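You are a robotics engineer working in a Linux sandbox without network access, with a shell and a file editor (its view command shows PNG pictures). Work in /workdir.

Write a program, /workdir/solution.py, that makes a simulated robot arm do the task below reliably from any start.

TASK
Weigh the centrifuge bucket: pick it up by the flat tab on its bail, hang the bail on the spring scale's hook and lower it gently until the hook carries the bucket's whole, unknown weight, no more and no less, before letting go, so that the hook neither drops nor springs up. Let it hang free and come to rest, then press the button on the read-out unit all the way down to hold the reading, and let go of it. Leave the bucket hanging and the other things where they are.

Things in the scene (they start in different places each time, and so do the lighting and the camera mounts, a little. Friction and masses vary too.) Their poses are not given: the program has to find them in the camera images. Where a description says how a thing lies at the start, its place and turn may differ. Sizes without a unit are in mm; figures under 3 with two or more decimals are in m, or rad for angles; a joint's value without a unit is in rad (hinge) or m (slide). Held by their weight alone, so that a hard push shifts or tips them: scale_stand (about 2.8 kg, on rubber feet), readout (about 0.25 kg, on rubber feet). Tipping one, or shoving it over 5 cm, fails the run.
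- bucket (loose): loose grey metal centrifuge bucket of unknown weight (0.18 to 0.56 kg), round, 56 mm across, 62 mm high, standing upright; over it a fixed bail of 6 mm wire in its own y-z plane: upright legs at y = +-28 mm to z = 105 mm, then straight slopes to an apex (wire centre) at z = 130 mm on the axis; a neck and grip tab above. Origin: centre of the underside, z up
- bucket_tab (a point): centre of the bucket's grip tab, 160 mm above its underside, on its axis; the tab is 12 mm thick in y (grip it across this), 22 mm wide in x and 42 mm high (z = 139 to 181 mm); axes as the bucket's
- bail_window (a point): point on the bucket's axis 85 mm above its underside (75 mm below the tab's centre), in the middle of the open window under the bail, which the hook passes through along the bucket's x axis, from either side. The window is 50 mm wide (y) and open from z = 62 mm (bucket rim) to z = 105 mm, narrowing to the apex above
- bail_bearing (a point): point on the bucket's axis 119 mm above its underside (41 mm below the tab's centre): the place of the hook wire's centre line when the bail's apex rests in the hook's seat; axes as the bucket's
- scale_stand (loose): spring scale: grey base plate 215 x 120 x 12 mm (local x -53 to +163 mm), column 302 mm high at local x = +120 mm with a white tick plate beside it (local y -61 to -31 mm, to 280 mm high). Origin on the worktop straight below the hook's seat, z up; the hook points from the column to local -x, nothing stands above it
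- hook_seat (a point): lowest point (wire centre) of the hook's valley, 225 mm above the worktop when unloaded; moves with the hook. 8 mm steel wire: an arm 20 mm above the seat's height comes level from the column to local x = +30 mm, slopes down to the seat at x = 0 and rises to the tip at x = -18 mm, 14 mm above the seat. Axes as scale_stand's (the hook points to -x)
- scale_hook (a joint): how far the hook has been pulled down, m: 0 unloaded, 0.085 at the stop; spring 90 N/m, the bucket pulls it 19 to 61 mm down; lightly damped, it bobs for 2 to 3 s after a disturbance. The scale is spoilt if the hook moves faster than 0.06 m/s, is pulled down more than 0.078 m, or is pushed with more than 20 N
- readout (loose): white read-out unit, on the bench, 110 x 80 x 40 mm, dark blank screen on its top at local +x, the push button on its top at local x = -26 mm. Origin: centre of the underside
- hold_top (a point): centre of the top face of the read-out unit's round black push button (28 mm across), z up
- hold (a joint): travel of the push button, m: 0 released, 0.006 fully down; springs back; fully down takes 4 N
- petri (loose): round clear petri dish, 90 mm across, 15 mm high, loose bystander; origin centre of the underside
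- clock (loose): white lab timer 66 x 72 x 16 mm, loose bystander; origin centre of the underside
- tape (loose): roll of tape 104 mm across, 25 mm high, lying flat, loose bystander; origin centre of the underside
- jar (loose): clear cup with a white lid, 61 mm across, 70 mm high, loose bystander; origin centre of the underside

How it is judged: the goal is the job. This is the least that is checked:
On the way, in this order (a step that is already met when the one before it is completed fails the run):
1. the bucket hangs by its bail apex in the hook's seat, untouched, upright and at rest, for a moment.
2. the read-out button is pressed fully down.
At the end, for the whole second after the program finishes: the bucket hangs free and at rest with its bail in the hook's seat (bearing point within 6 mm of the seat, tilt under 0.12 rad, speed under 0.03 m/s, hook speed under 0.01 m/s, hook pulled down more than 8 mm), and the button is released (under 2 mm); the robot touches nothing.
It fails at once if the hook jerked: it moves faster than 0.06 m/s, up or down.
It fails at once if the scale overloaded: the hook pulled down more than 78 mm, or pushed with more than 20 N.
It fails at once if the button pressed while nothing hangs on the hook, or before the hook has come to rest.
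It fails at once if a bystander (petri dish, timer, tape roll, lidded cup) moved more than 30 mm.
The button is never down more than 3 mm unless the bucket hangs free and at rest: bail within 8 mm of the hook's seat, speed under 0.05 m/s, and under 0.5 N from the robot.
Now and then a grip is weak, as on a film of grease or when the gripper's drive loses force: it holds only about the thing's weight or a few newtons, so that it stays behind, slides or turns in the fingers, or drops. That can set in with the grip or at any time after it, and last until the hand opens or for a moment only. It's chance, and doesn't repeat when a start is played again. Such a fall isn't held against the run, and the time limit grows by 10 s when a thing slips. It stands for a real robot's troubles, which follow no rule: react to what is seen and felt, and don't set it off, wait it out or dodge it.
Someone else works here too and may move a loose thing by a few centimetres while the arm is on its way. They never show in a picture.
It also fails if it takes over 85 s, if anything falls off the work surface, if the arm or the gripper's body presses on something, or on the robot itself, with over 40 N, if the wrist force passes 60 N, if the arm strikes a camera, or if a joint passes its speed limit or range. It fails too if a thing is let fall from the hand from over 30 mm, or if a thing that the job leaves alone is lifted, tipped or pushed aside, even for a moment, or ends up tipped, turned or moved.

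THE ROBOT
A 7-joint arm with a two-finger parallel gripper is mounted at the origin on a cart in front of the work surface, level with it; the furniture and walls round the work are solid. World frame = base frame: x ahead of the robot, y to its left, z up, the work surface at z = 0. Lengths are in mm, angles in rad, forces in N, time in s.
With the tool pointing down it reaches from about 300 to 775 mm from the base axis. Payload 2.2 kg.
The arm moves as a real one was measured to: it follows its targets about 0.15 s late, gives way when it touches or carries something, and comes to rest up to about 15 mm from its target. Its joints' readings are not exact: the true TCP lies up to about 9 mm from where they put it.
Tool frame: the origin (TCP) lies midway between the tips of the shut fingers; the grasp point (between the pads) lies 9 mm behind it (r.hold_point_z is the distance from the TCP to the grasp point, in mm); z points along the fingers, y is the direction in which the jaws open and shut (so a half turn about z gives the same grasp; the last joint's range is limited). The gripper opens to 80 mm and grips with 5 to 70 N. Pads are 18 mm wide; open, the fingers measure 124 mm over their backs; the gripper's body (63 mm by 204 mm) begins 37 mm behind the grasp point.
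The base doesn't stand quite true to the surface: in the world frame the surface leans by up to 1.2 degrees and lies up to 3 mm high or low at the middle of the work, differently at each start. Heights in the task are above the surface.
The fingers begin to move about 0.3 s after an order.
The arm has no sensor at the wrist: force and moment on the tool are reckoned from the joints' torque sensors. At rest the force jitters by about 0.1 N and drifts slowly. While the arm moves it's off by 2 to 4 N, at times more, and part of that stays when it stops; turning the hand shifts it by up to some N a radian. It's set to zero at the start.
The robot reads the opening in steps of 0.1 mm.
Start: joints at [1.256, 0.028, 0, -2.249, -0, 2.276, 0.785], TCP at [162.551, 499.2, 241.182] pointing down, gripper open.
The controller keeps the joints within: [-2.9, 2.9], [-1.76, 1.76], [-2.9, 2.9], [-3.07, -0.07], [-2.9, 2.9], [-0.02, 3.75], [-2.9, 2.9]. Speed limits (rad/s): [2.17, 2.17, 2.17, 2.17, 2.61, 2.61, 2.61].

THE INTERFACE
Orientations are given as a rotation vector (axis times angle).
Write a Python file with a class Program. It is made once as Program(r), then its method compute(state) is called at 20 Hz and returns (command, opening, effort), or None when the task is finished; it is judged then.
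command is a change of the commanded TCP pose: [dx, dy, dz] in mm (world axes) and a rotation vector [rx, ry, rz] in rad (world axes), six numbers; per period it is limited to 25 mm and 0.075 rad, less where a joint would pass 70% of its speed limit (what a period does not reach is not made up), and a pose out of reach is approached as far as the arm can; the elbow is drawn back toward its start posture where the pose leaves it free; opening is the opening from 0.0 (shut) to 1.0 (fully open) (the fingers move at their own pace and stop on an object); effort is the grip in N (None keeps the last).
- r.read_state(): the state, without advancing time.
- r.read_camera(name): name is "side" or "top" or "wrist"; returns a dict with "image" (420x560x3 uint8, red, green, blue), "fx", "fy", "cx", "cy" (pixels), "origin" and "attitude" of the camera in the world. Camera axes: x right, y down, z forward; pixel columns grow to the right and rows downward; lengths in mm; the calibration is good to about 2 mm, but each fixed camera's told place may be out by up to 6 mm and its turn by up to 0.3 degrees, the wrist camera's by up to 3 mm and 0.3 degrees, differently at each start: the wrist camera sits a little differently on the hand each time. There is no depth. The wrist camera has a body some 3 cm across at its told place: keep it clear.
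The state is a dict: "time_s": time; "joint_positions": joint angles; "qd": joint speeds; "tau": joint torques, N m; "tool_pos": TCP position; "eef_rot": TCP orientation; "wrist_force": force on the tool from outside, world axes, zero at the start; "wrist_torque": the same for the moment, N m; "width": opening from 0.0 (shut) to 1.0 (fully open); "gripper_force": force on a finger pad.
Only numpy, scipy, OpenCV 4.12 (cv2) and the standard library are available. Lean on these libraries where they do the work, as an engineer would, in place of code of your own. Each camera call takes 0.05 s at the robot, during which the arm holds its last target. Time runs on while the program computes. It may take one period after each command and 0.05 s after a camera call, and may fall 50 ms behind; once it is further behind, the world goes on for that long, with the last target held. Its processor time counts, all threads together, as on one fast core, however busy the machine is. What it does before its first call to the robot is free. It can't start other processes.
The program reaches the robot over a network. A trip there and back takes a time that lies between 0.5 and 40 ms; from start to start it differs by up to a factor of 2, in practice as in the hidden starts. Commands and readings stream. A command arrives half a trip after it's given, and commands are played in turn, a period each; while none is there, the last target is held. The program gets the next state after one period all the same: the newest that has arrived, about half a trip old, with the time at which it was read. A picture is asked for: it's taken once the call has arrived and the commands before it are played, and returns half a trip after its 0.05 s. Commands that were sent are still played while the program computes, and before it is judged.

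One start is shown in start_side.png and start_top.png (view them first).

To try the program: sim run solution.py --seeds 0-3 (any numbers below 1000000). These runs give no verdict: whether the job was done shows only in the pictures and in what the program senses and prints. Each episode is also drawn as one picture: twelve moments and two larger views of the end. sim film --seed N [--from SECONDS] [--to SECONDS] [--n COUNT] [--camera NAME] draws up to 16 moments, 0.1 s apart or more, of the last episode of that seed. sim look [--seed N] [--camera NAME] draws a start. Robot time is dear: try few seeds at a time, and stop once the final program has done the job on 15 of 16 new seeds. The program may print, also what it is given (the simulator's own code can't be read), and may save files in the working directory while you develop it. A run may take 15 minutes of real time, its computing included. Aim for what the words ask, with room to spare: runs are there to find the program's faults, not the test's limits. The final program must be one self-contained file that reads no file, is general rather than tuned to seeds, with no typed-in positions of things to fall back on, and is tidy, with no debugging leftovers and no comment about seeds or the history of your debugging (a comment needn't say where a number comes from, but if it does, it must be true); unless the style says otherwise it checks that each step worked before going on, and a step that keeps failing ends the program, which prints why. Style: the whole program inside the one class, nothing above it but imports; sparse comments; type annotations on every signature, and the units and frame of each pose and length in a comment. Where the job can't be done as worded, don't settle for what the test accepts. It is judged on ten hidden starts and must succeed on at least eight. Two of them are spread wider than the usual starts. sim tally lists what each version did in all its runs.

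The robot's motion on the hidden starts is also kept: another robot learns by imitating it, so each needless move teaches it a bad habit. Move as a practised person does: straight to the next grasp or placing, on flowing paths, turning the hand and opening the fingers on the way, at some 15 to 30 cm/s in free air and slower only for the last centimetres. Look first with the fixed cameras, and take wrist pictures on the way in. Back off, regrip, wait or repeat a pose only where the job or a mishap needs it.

View /workdir/start_side.png

View /workdir/start_top.png

```bash
cd /workdir; ls -la; sim --help; sim run --help; sim look --help; sim film --help; nproc; python3 -c "import numpy, scipy, cv2; print(numpy.__version__, scipy.__version__, cv2.__version__)"; pip list 2>/dev/null
```

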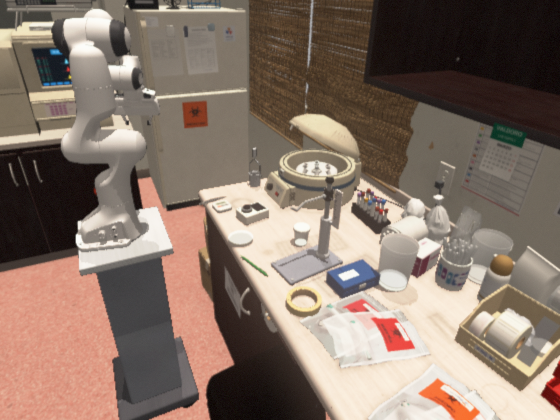

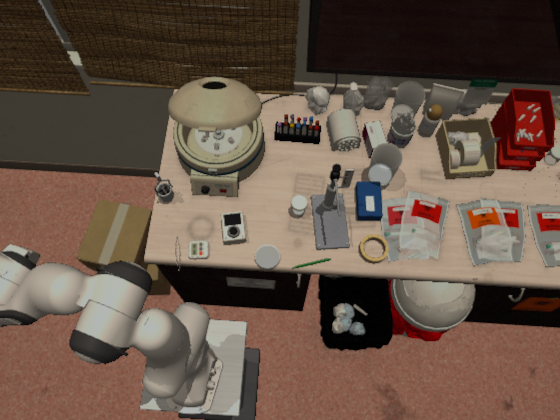

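```text
total 696
drwxr-xr-x  3 agent agent   4096 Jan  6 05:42 .
drwxr-xr-x 23 root  root    4096 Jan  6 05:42 ..
drwxr-xr-x  2 agent agent   4096 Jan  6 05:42 pics
-rw-r--r--  1 agent agent 367388 Jan  1  1970 start_side.png
-rw-r--r--  1 agent agent 328521 Jan  1  1970 start_top.png
usage: sim [-h] {run,look,film,tally} ...

positional arguments:
  {run,look,film,tally}

options:
  -h, --help            show this help message and exit
usage: sim run [-h] [--seeds SEEDS] [--film] program

positional arguments:
  program

options:
  -h, --help     show this help message and exit
  --seeds SEEDS
  --film
usage: sim look [-h] [--seed SEED] [--camera CAMERA]

options:
  -h, --help       show this help message and exit
  --seed SEED
  --camera CAMERA
usage: sim film [-h] [--seed SEED] [--from START] [--to STOP] [--n N]
                [--camera CAMERA]

options:
  -h, --help       show this help message and exit
  --seed SEED
  --from START
  --to STOP
  --n N
  --camera CAMERA
4
2.3.5 1.16.1 4.12.0
```

```bash
cd /workdir; for s in 0 1 2 3; do sim look --seed $s; done; sim look --seed 0 --camera wrist; ls -la pics; python3 -c "
import cv2
a=cv2.imread('start_side.png');b=cv2.imread('start_top.png')
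import numpy as np
cv2.imwrite('pics/z.png',np.hstack([cv2.resize(a[140:340,190:400],None,fx=4,fy=4,interpolation=cv2.INTER_CUBIC),cv2.resize(b[100:300,170:400],None,fx=4,fy=4,interpolation=cv2.INTER_CUBIC)]))"
```

View /workdir/pics/z.png

```text
picture: /workdir/pics/look_1.png
picture: /workdir/pics/look_2.png
picture: /workdir/pics/look_3.png
picture: /workdir/pics/look_4.png
picture: /workdir/pics/look_5.png
total 1784
drwxr-xr-x 2 agent agent   4096 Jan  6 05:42 .
drwxr-xr-x 3 agent agent   4096 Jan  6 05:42 ..
-rw-r--r-- 1 agent agent 362948 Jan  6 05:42 look_1.png
-rw-r--r-- 1 agent agent 366262 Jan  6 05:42 look_2.png
-rw-r--r-- 1 agent agent 367485 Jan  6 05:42 look_3.png
-rw-r--r-- 1 agent agent 367755 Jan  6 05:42 look_4.png
-rw-r--r-- 1 agent agent 347281 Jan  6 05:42 look_5.png
```

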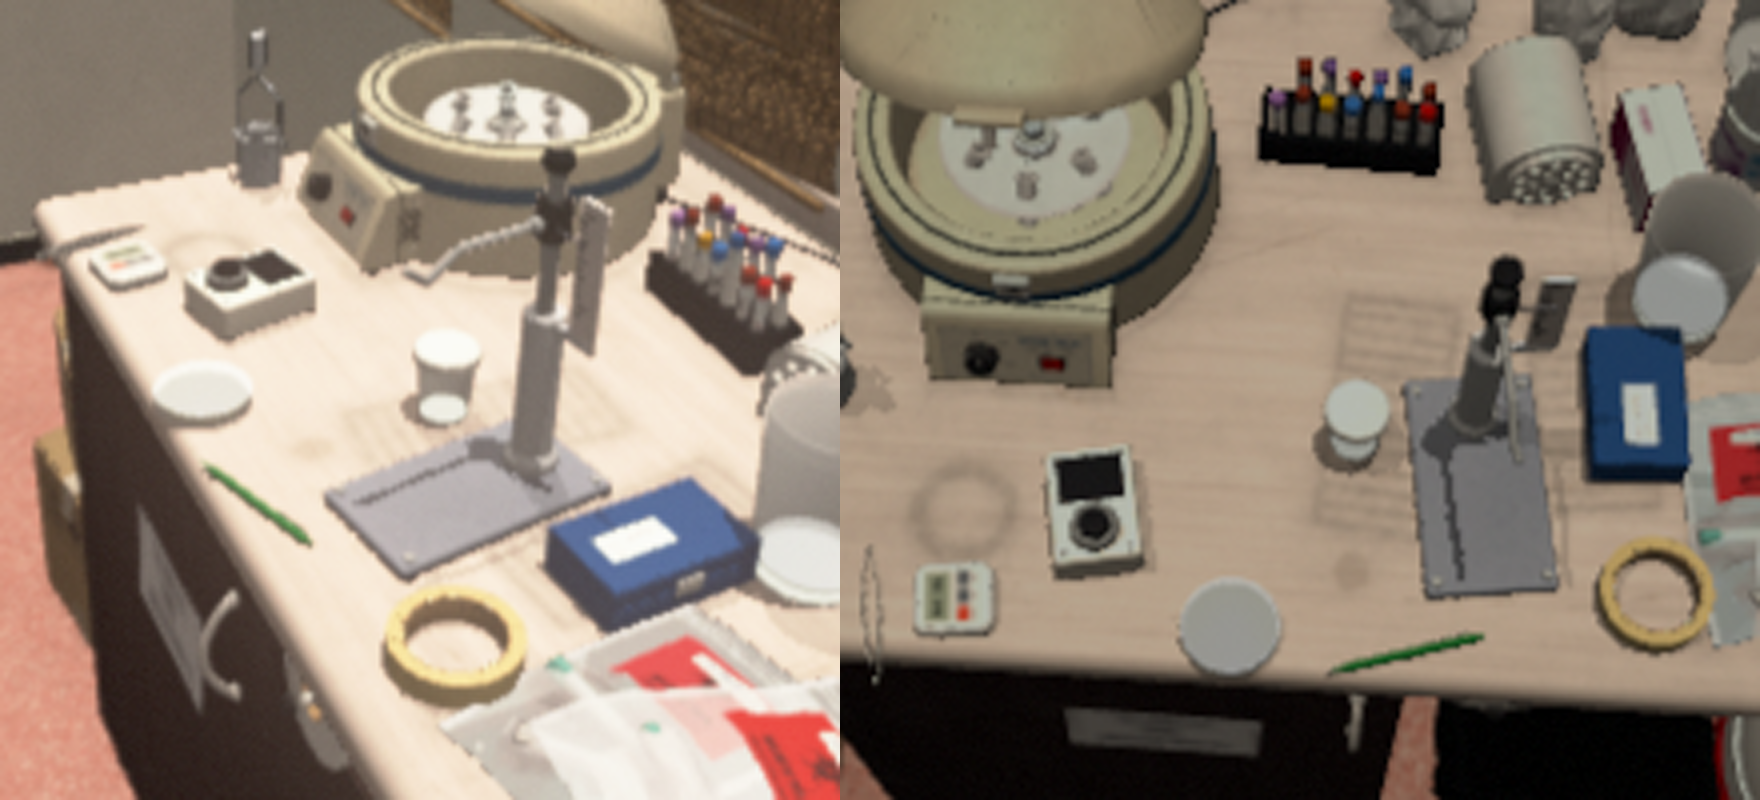

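```bash
cd /workdir; python3 -c "
import cv2,numpy as np
im=[cv2.imread(f'pics/look_{i}.png') for i in range(1,6)]
print([i.shape for i in im])
cv2.imwrite('pics/z.png',np.vstack([np.hstack(im[:3]),np.hstack(im[3:]+[im[0]*0])]))"
mkdir -p data
cat > probe.py <<'E'
import pickle, time, numpy as np, os, glob
class Program:
    def __init__(s,r):
        s.r=r
    def compute(s,st):
        d={n:s.r.read_camera(n) for n in ('side','top','wrist')}
        d['state']=st
        print(st, s.r.hold_point_z, [a for a in dir(s.r) if a[0]!='_'])
        for n in ('side','top','wrist'): print(n,{k:v for k,v in d[n].items() if k!='image'})
        pickle.dump(d,open('data/start_%d.pkl'%time.time_ns(),'wb'))
        return None
E
sim run probe.py --seeds 0-1; ls data
```

View /workdir/pics/z.png

```text
[(420, 560, 3), (420, 560, 3), (420, 560, 3), (420, 560, 3), (420, 560, 3)]
seed 0: ran (1.49 s)
  peaks (forces smoothed over 0.04 s; joint_speed as a share of its limit): {'wrist_N': 0.06, 'joint_speed': 0.0}
  printed:
    {'time_s': 0.0, 'joint_positions': array([ 1.25589644e+00,  3.10344433e-02,  1.07254773e-04, -2.24824499e+00,
           -4.92079647e-08,  2.27634248e+00,  7.85407302e-01]), 'qd': array([-0.00380741, -0.00105968, -0.00309056,  0.00016956,  0.00177345,
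            0.00558629,  0.00073765]), 'tau': array([ -0.12072423, -30.15030825,  -0.06679956,  21.169494  ,
             0.46834044,   2.38500248,  -0.05324228]), 'tool_pos': array([162.51675695, 499.1002163 , 239.61461383]), 'eef_rot': array([ 2.54080005,  1.8447502 , -0.0037341 ]), 'wrist_force': array([0., 0., 0.]), 'wrist_torque': array([-0.00145594, -0.00094176, -0.00218997]), 'gripper_force': 0.0, 'width': 1.0} 8.8 ['PlanningError', 'hold_point_z', 'read_camera', 'read_state']
    side {'fx': 381.3080845156809, 'fy': 381.3080845156809, 'cx': 280.63165914896894, 'cy': 204.85357728448298, 'origin': array([   -7.92772332, -1292.06814076,   777.79895333]), 'attitude': array([-2.01404007,  0.51737577, -0.27115054])}
    top {'fx': 497.02211160242143, 'fy': 497.02211160242143, 'cx': 276.7739721880993, 'cy': 210.8628832178119, 'origin': array([-153.67227396, -297.17818296, 1702.28923406]), 'attitude': array([-2.04001072,  1.92287428, -0.39919107])}
    wrist {'fx': 464.9689931759074, 'fy': 464.9689931759074, 'cx': 267.97286037307344, 'cy': 210.54839603215697, 'origin': array([172.10459034, 572.37630945, 331.63922214]), 'attitude': array([ 2.76478029, -0.4401128 , -0.07686353])}
seed 1: ran (1.51 s)
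  peaks (forces smoothed over 0.04 s; joint_speed as a share of its limit): {'wrist_N': 0.07, 'joint_speed': 0.0}
  printed:
    {'time_s': 0.0, 'joint_positions': array([ 1.25590755e+00,  3.10610093e-02,  1.04969840e-04, -2.24824483e+00,
            1.33316014e-06,  2.27635959e+00,  7.85398043e-01]), 'qd': array([-0.0032935 , -0.00021499,  0.00408706,  0.00313195,  0.00209614,
            0.0033446 ,  0.00182368]), 'tau': array([ -0.48302082, -29.7750301 ,  -0.41244123,  21.35968799,
             0.48929548,   2.41958872,  -0.05362878]), 'tool_pos': array([162.51262487, 499.10296666, 239.60223068]), 'eef_rot': array([ 2.5407804 ,  1.84476929, -0.00374683]), 'wrist_force': array([0., 0., 0.]), 'wrist_torque': array([ 0.00216108, -0.00494446,  0.00146287]), 'gripper_force': 0.0, 'width': 1.0} 8.8 ['PlanningError', 'hold_point_z', 'read_camera', 'read_state']
    side {'fx': 381.3080845156809, 'fy': 381.3080845156809, 'cx': 280.63165914896894, 'cy': 204.85357728448298, 'origin': array([   22.880899  , -1277.46259069,   819.03453919]), 'attitude': array([-2.06805607,  0.5140784 , -0.25560359])}
    top {'fx': 497.02211160242143, 'fy': 497.02211160242143, 'cx': 276.7739721880993, 'cy': 210.8628832178119, 'origin': array([-126.3198615 , -287.05627661, 1706.17229012]), 'attitude': array([-2.02966187,  1.98088117, -0.37348887])}
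    wrist {'fx': 464.9689931759074, 'fy': 464.9689931759074, 'cx': 267.97286037307344, 'cy': 210.54839603215697, 'origin': array([172.09910312, 572.38037953, 331.63166445]), 'attitude': array([ 2.76476975, -0.44009586, -0.07686363])}
2 run
start_1799214193654888429.pkl
start_1799214194013190085.pkl
```

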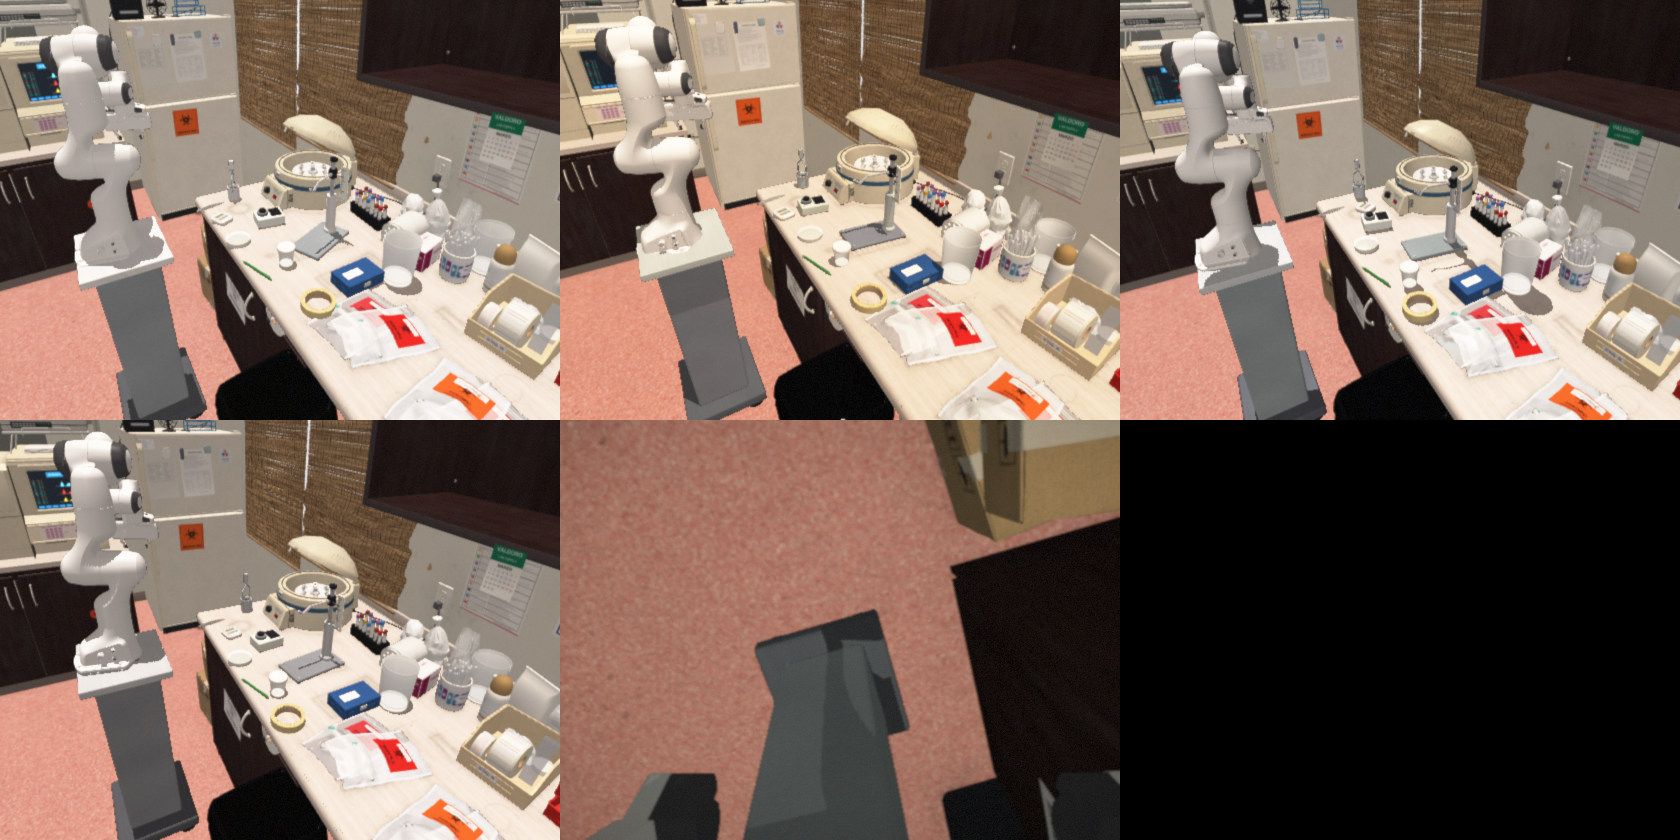

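```bash
cd /workdir; rm data/*; sed -i '/print/d' probe.py; sed -i "s#pickle.dump.*#pickle.dump(d,open('data/s_%d.pkl'%time.time_ns(),'wb')); print(d['side']['origin'])#" probe.py; sim run probe.py --seeds 0-23 > log.txt; cat log.txt | head -20; ls data | wc -l
cat > lib.py <<'E'
import pickle,glob,re,os,numpy as np,cv2
from scipy.spatial.transform import Rotation as R
def proj(c,P):
    q=(np.asarray(P,float)-c['origin'])@R.from_rotvec(c['attitude']).as_matrix()
    return np.stack([c['fx']*q[...,0]/q[...,2]+c['cx'],c['fy']*q[...,1]/q[...,2]+c['cy']],-1)
def back(c,uv,z):
    d=R.from_rotvec(c['attitude']).as_matrix()@np.array([(uv[0]-c['cx'])/c['fx'],(uv[1]-c['cy'])/c['fy'],1])
    return c['origin']+d*(z-c['origin'][2])/d[2]
def ortho(c,z,x0=250,x1=900,y0=-500,y1=600,s=1.):
    X,Y=np.meshgrid(np.arange(x1,x0,-s),np.arange(y1,y0,-s),indexing='ij')
    uv=proj(c,np.stack([X,Y,X*0+z],-1)).astype(np.float32)
    return cv2.remap(c['image'],uv[...,0],uv[...,1],cv2.INTER_CUBIC)
def load(i): return pickle.load(open(f'data/start{i}.pkl','rb'))
def save(im,n='z'): cv2.imwrite(f'pics/{n}.png',np.ascontiguousarray(im[...,::-1]))
def grid(ims,n):
    ims=list(ims)
    while len(ims)%n: ims.append(ims[0]*0)
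    return np.vstack([np.hstack(ims[i:i+n]) for i in range(0,len(ims),n)])
E
cat > ren.py <<'E'
from lib import *
t=open('log.txt').read()
seeds=re.findall(r'seed (\d+):.*?printed:\s+\[(.*?)\]',t,re.S)
for f in glob.glob('data/s_*.pkl'):
    o=pickle.load(open(f,'rb'))['side']['origin']
    for s,v in seeds:
        if np.allclose(o,[float(x) for x in v.split()],atol=1e-3): os.rename(f,f'data/start{s}.pkl')
E
python3 ren.py; ls data; python3 -c "
from lib import *
save(grid([ortho(load(i)['top'],0,s=1.7) for i in range(12)],3))
save(grid([ortho(load(i)['top'],0,s=1.7) for i in range(12,24)],3),'z2')"
```

View /workdir/pics/z.png

View /workdir/pics/z2.png

```text
seed 0: ran (1.49 s)
  peaks (forces smoothed over 0.04 s; joint_speed as a share of its limit): {'wrist_N': 0.06, 'joint_speed': 0.0}
  printed:
    [   -7.92772332 -1292.06814076   777.79895333]
seed 1: ran (1.51 s)
  peaks (forces smoothed over 0.04 s; joint_speed as a share of its limit): {'wrist_N': 0.07, 'joint_speed': 0.0}
  printed:
    [   22.880899   -1277.46259069   819.03453919]
seed 2: ran (1.51 s)
  peaks (forces smoothed over 0.04 s; joint_speed as a share of its limit): {'wrist_N': 0.04, 'joint_speed': 0.0}
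  printed:
    [   11.66121611 -1294.45612556   787.96450684]
seed 3: ran (1.51 s)
  peaks (forces smoothed over 0.04 s; joint_speed as a share of its limit): {'wrist_N': 0.04, 'joint_speed': 0.0}
  printed:
    [  -24.29546328 -1290.42217347   782.38093016]
seed 4: ran (1.52 s)
  peaks (forces smoothed over 0.04 s; joint_speed as a share of its limit): {'wrist_N': 0.06, 'joint_speed': 0.0}
  printed:
    [    8.01281786 -1274.20155473   822.89823417]
24
start0.pkl
start1.pkl
start10.pkl
start11.pkl
start12.pkl
start13.pkl
start14.pkl
start15.pkl
start16.pkl
start17.pkl
start18.pkl
start19.pkl
start2.pkl
start20.pkl
start21.pkl
start22.pkl
start23.pkl
start3.pkl
start4.pkl
start5.pkl
start6.pkl
start7.pkl
start8.pkl
start9.pkl
```

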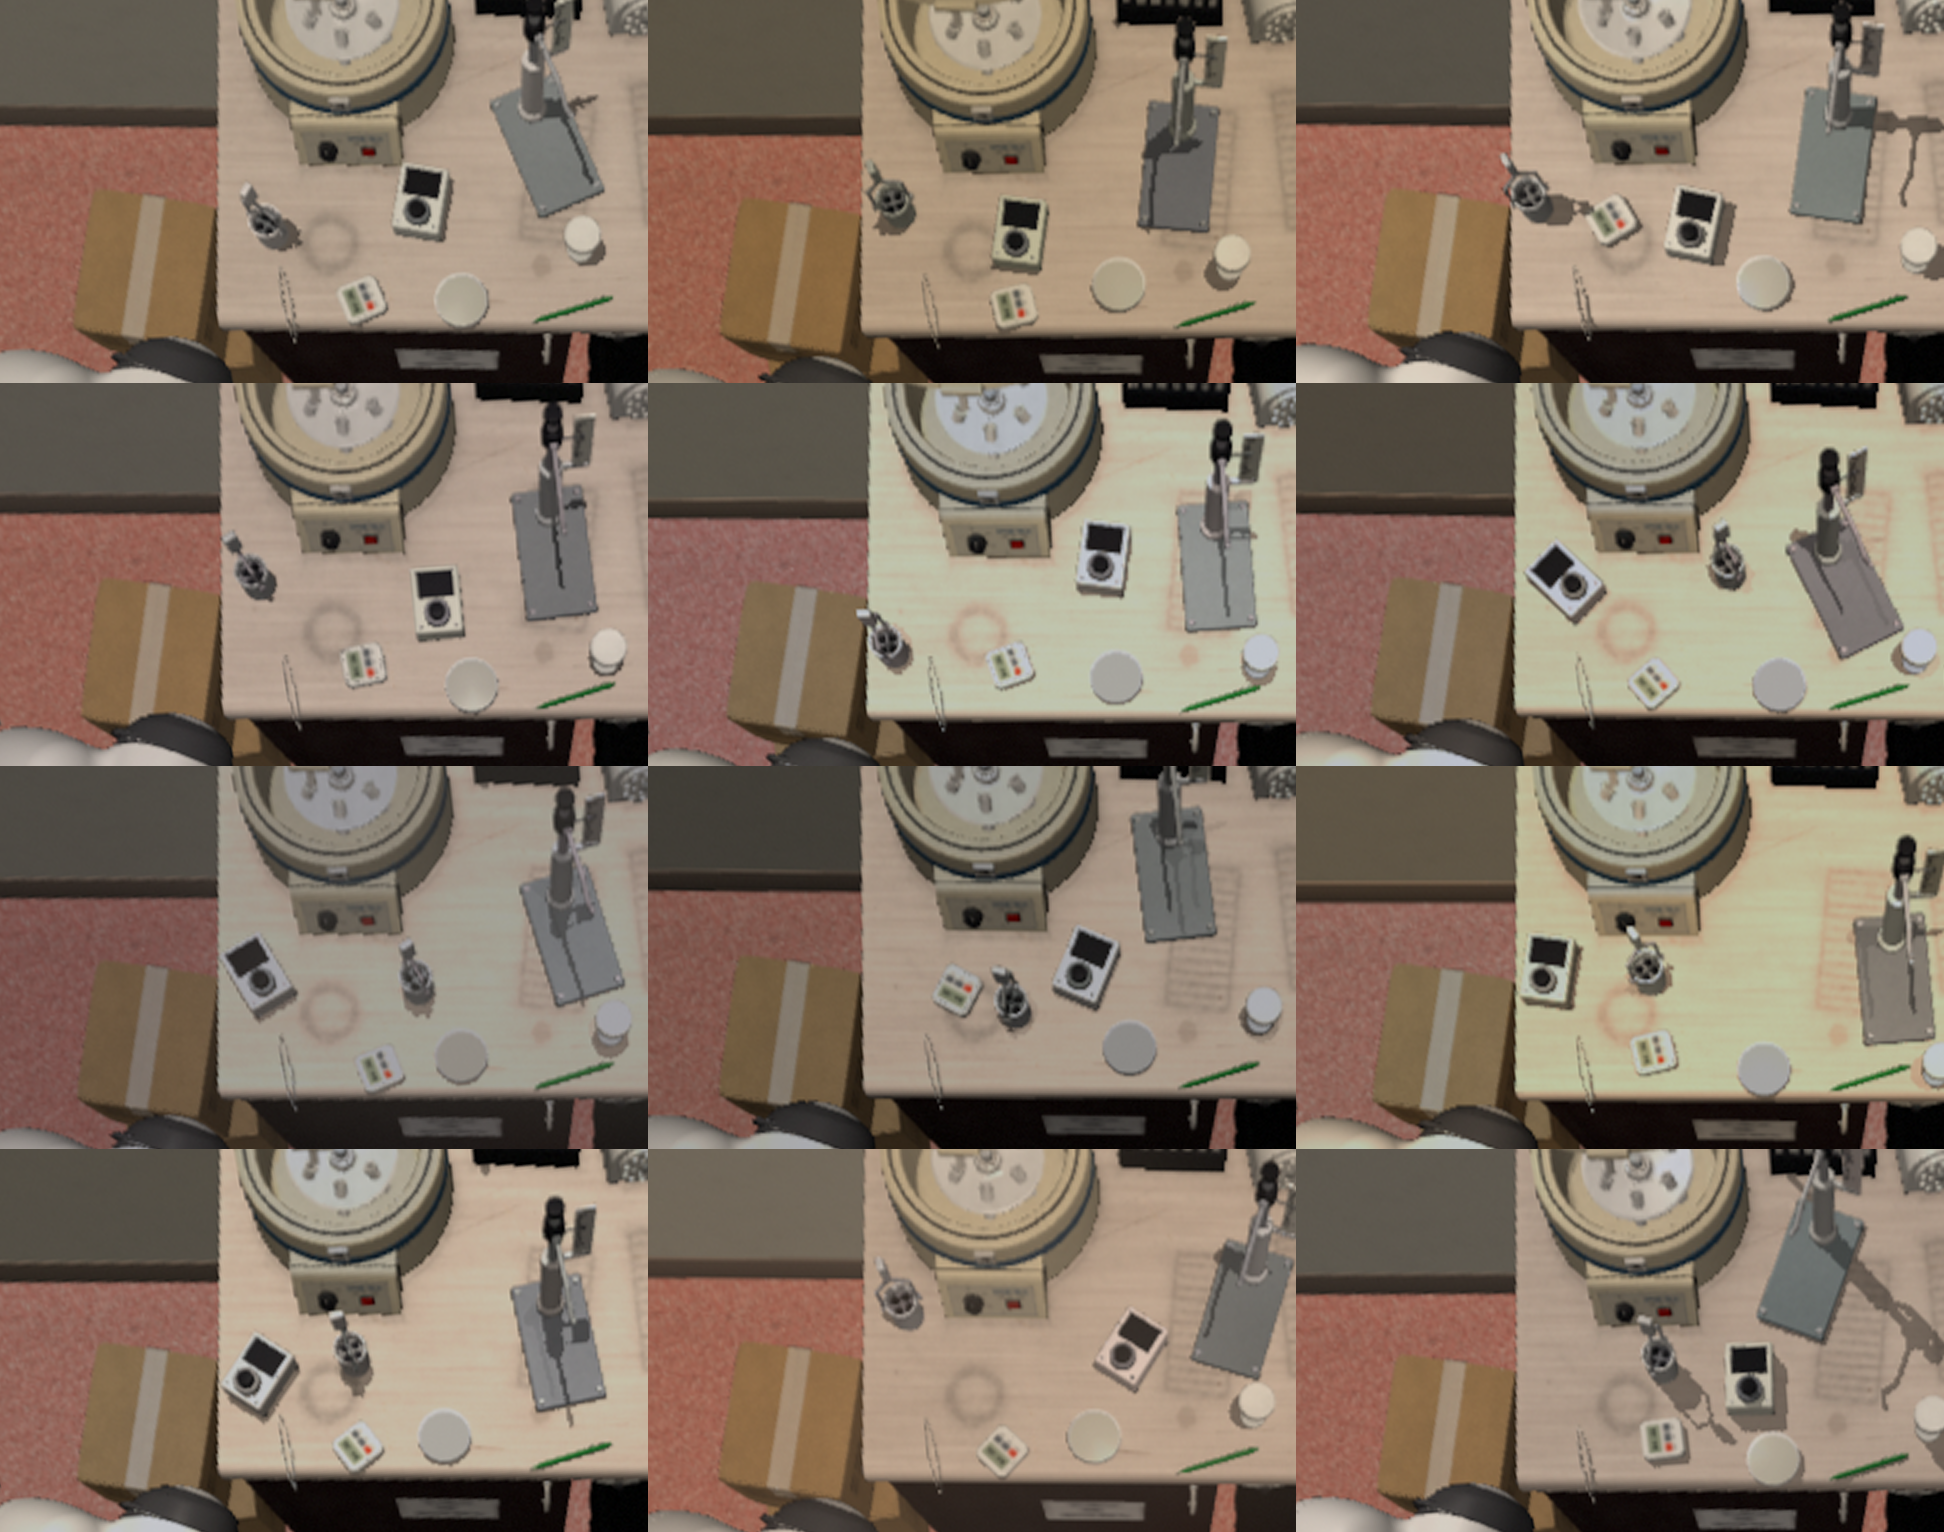

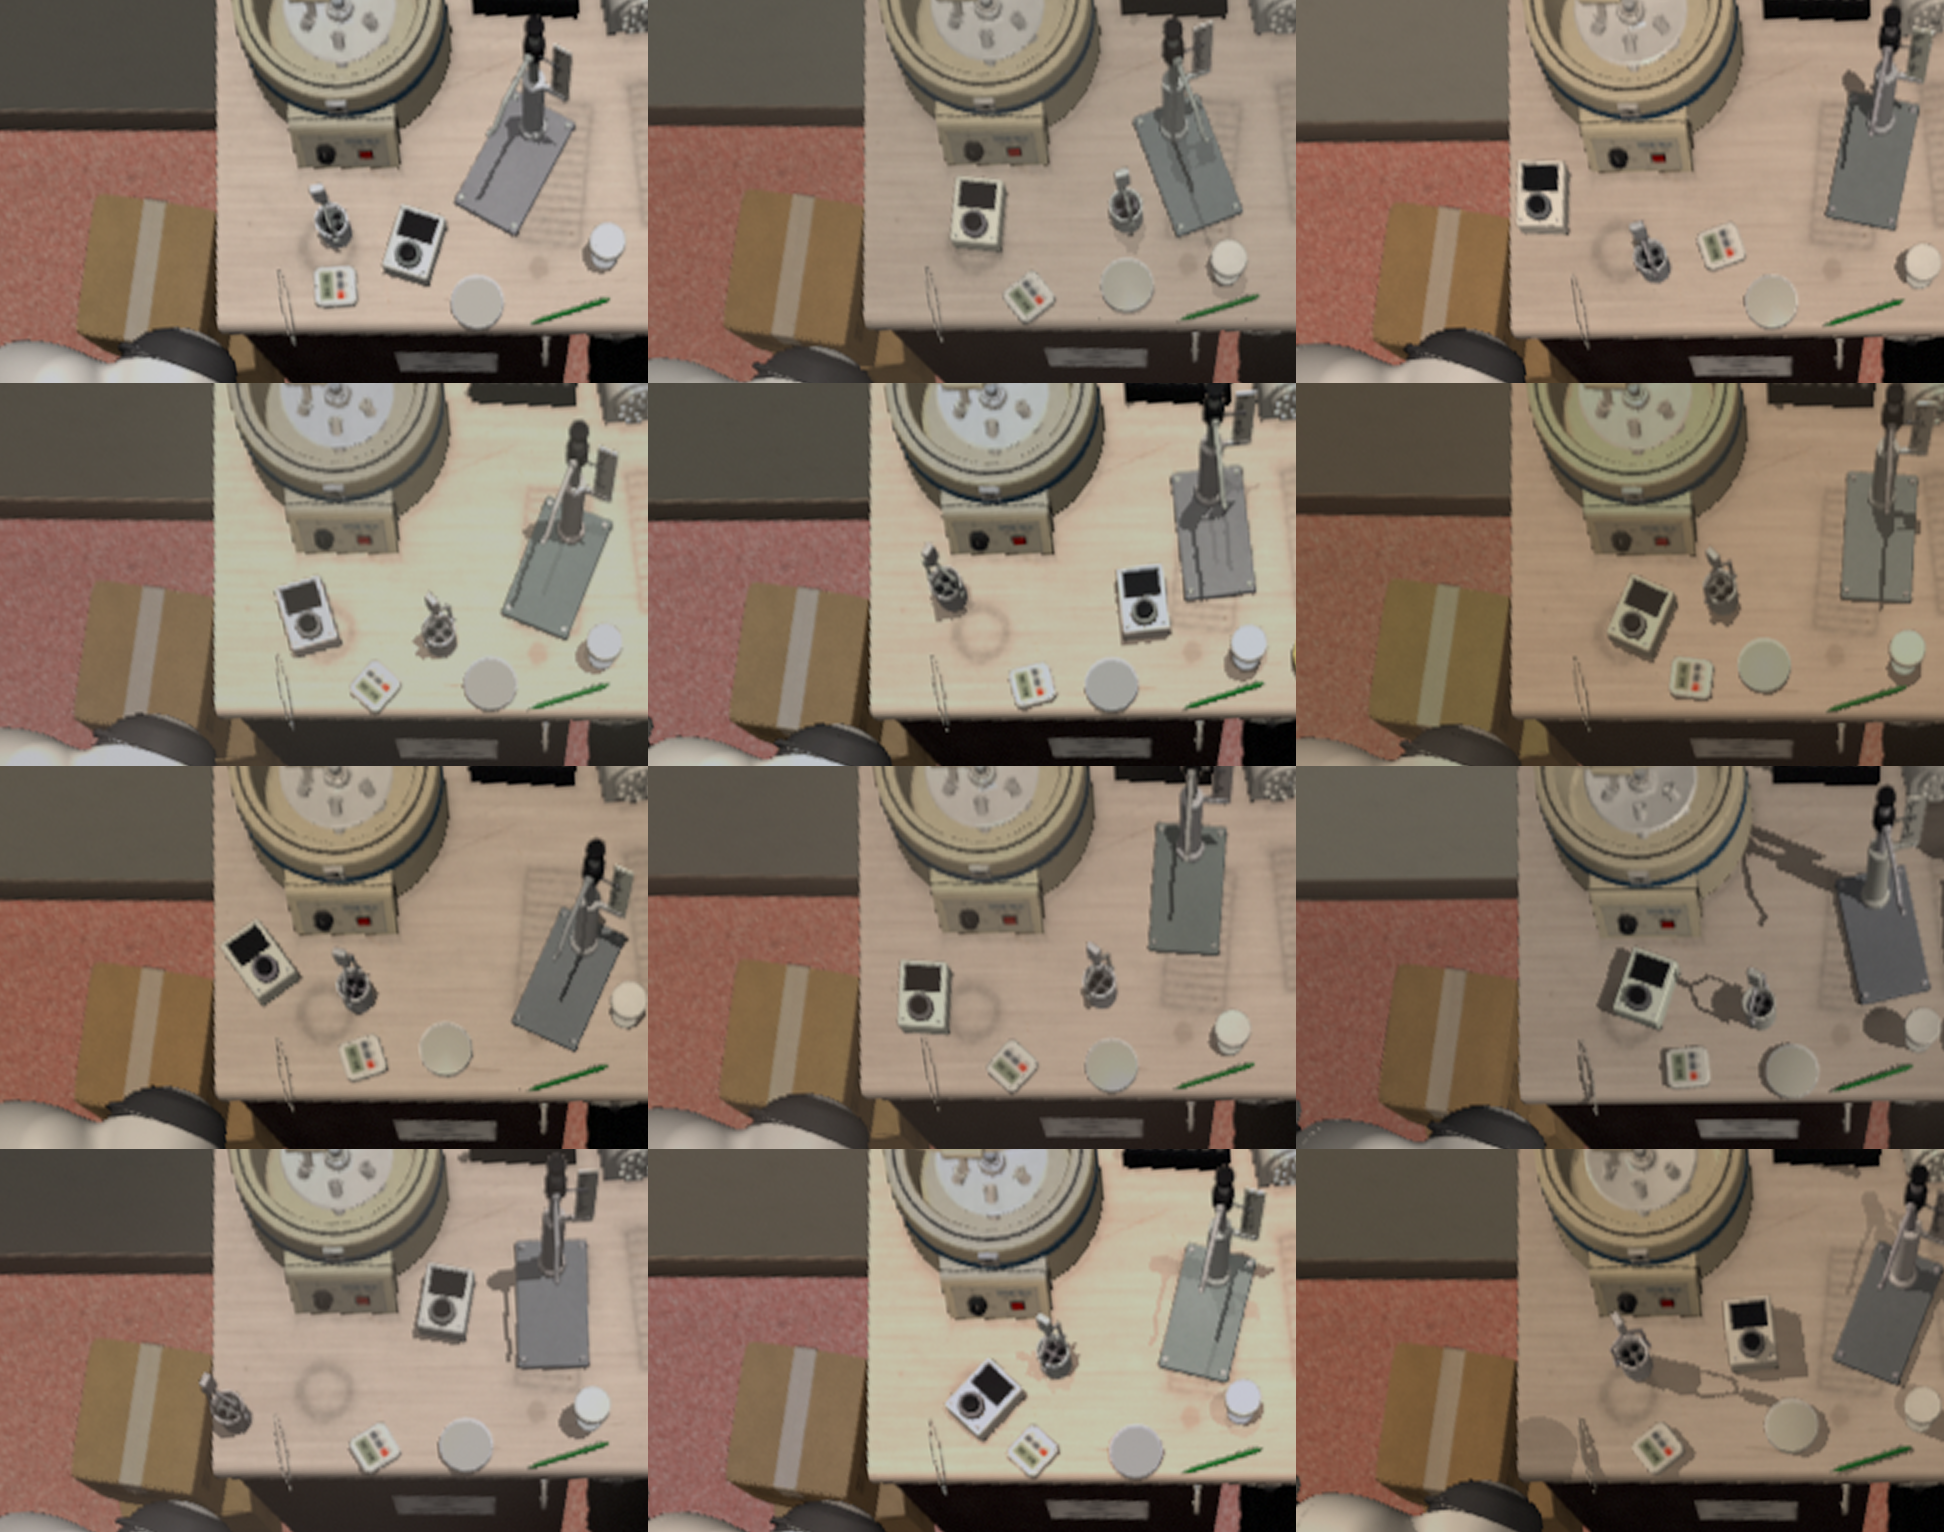

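```bash
cd /workdir; cat > exp1.py <<'E'
import pickle, time, numpy as np
from scipy.spatial.transform import Rotation as R
def down(yaw): return R.from_euler('z',yaw)*R.from_euler('x',np.pi)
class Program:
    def __init__(s,r):
        s.r=r; s.g=None; s.log=[]; s.pics=[]; s.op=1.; s.ef=30; s.tag=''
    def compute(s,st):
        s.st=st
        if s.g is None:
            s.p=st['tool_pos'].copy(); s.R=R.from_rotvec(st['eef_rot']); s.g=s.run()
        c=next(s.g,None)
        s.log.append(dict(st,cmd=s.p.copy(),cR=s.R.as_rotvec(),tag=s.tag,op=s.op))
        if c is None:
            pickle.dump((s.log,s.pics),open('data/exp1.pkl','wb')); return None
        return c,s.op,s.ef
    def go(s,p,Rn,T,lin=False):
        p0,R0=s.p.copy(),s.R; w=(Rn*R0.inv()).as_rotvec(); n=int(T*20)
        for i in range(1,n+1):
            u=i/n
            if not lin: u=u*u*(3-2*u)
            q=p0+u*(np.array(p)-p0); Q=R.from_rotvec(w*u)*R0
            c=np.r_[q-s.p,(Q*s.R.inv()).as_rotvec()]; s.p,s.R=q,Q
            yield c
    def wait(s,T):
        for i in range(int(T*20)): yield np.zeros(6)
    def pic(s,n='wrist'):
        c=s.r.read_camera(n); c['state']=s.r.read_state(); c['name']=n; s.pics.append(c)
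    def run(s):
        yield from s.wait(1)
        yield from s.go([470,133,330],down(0),2.5); s.pic(); yield from s.wait(1); s.pic()
        yield from s.go([490,133,260],down(0),1); yield from s.wait(.6); s.pic()
        yield from s.go([498,133,215],down(0),1); yield from s.wait(.6); s.pic(); s.pic('side'); s.pic('top')
        yield from s.go([520,-110,300],down(0),2); yield from s.wait(.6); s.pic()
        yield from s.go([480,-350,350],down(0.2),2); yield from s.wait(.6); s.pic()
        yield from s.go([520,-375,300],down(0.4),1); yield from s.wait(.6); s.pic()
        yield from s.go([545,-365,290],down(0.4),1); yield from s.wait(.6); s.pic(); s.pic('side'); s.pic('top')
        x,y=500,-380; D=down(.4)
        yield from s.go([x,y,290],D,1); yield from s.wait(2)
        for v in (20,20,8):
            s.tag='dn'; yield from s.go([x,y,220],D,70/v,True)
            s.tag='w'; yield from s.wait(2)
            s.tag='up'; yield from s.go([x,y,290],D,2,True)
            s.tag='w'; yield from s.wait(2)
        for z in (275,260,245,230):
            s.tag='dn'; yield from s.go([x,y,z],D,.8)
            s.tag='w'; yield from s.wait(1.5)
        s.op=0; yield from s.wait(2); s.op=.5; yield from s.wait(1.5)
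E
sim run exp1.py --seeds 0; python3 -c "import matplotlib" ; python3 -c "
from lib import *
L,P=pickle.load(open('data/exp1.pkl','rb'))
save(grid([p['image'] for p in P],4))
for p in P:
  if p['name']=='wrist':
    T=R.from_rotvec(p['state']['eef_rot']); print(T.inv().apply(p['origin']-p['state']['tool_pos']).round(2),(T.inv()*R.from_rotvec(p['attitude'])).as_euler('ZXY',degrees=True).round(2))
"
```

View /workdir/pics/z.png

```text
seed 0: ran (67.63 s)
  peaks (forces smoothed over 0.04 s; joint_speed as a share of its limit): {'wrist_N': 0.96, 'joint_speed': 0.2}
seed 0 drawn, picture: /workdir/pics/film_27_0.png
1 run
[ 70.21 -16.34 -92.06] [ 89.54 -19.58  -0.12]
[ 72.37 -13.61 -92.22] [ 9.002e+01 -1.962e+01 -1.000e-02]
[ 72.37 -13.58 -92.23] [ 90.05 -19.62  -0.  ]
[ 72.37 -13.57 -92.24] [ 90.05 -19.62  -0.  ]
[ 72.38 -13.64 -92.22] [ 9.004e+01 -1.962e+01 -1.000e-02]
[ 72.37 -13.59 -92.23] [ 9.006e+01 -1.963e+01  1.000e-02]
[ 72.37 -13.57 -92.23] [ 9.006e+01 -1.964e+01  1.000e-02]
[ 72.36 -13.56 -92.23] [ 90.06 -19.63   0.  ]
Traceback (most recent call last):
  File "<string>", line 1, in <module>
    import matplotlib
ModuleNotFoundError: No module named 'matplotlib'
```

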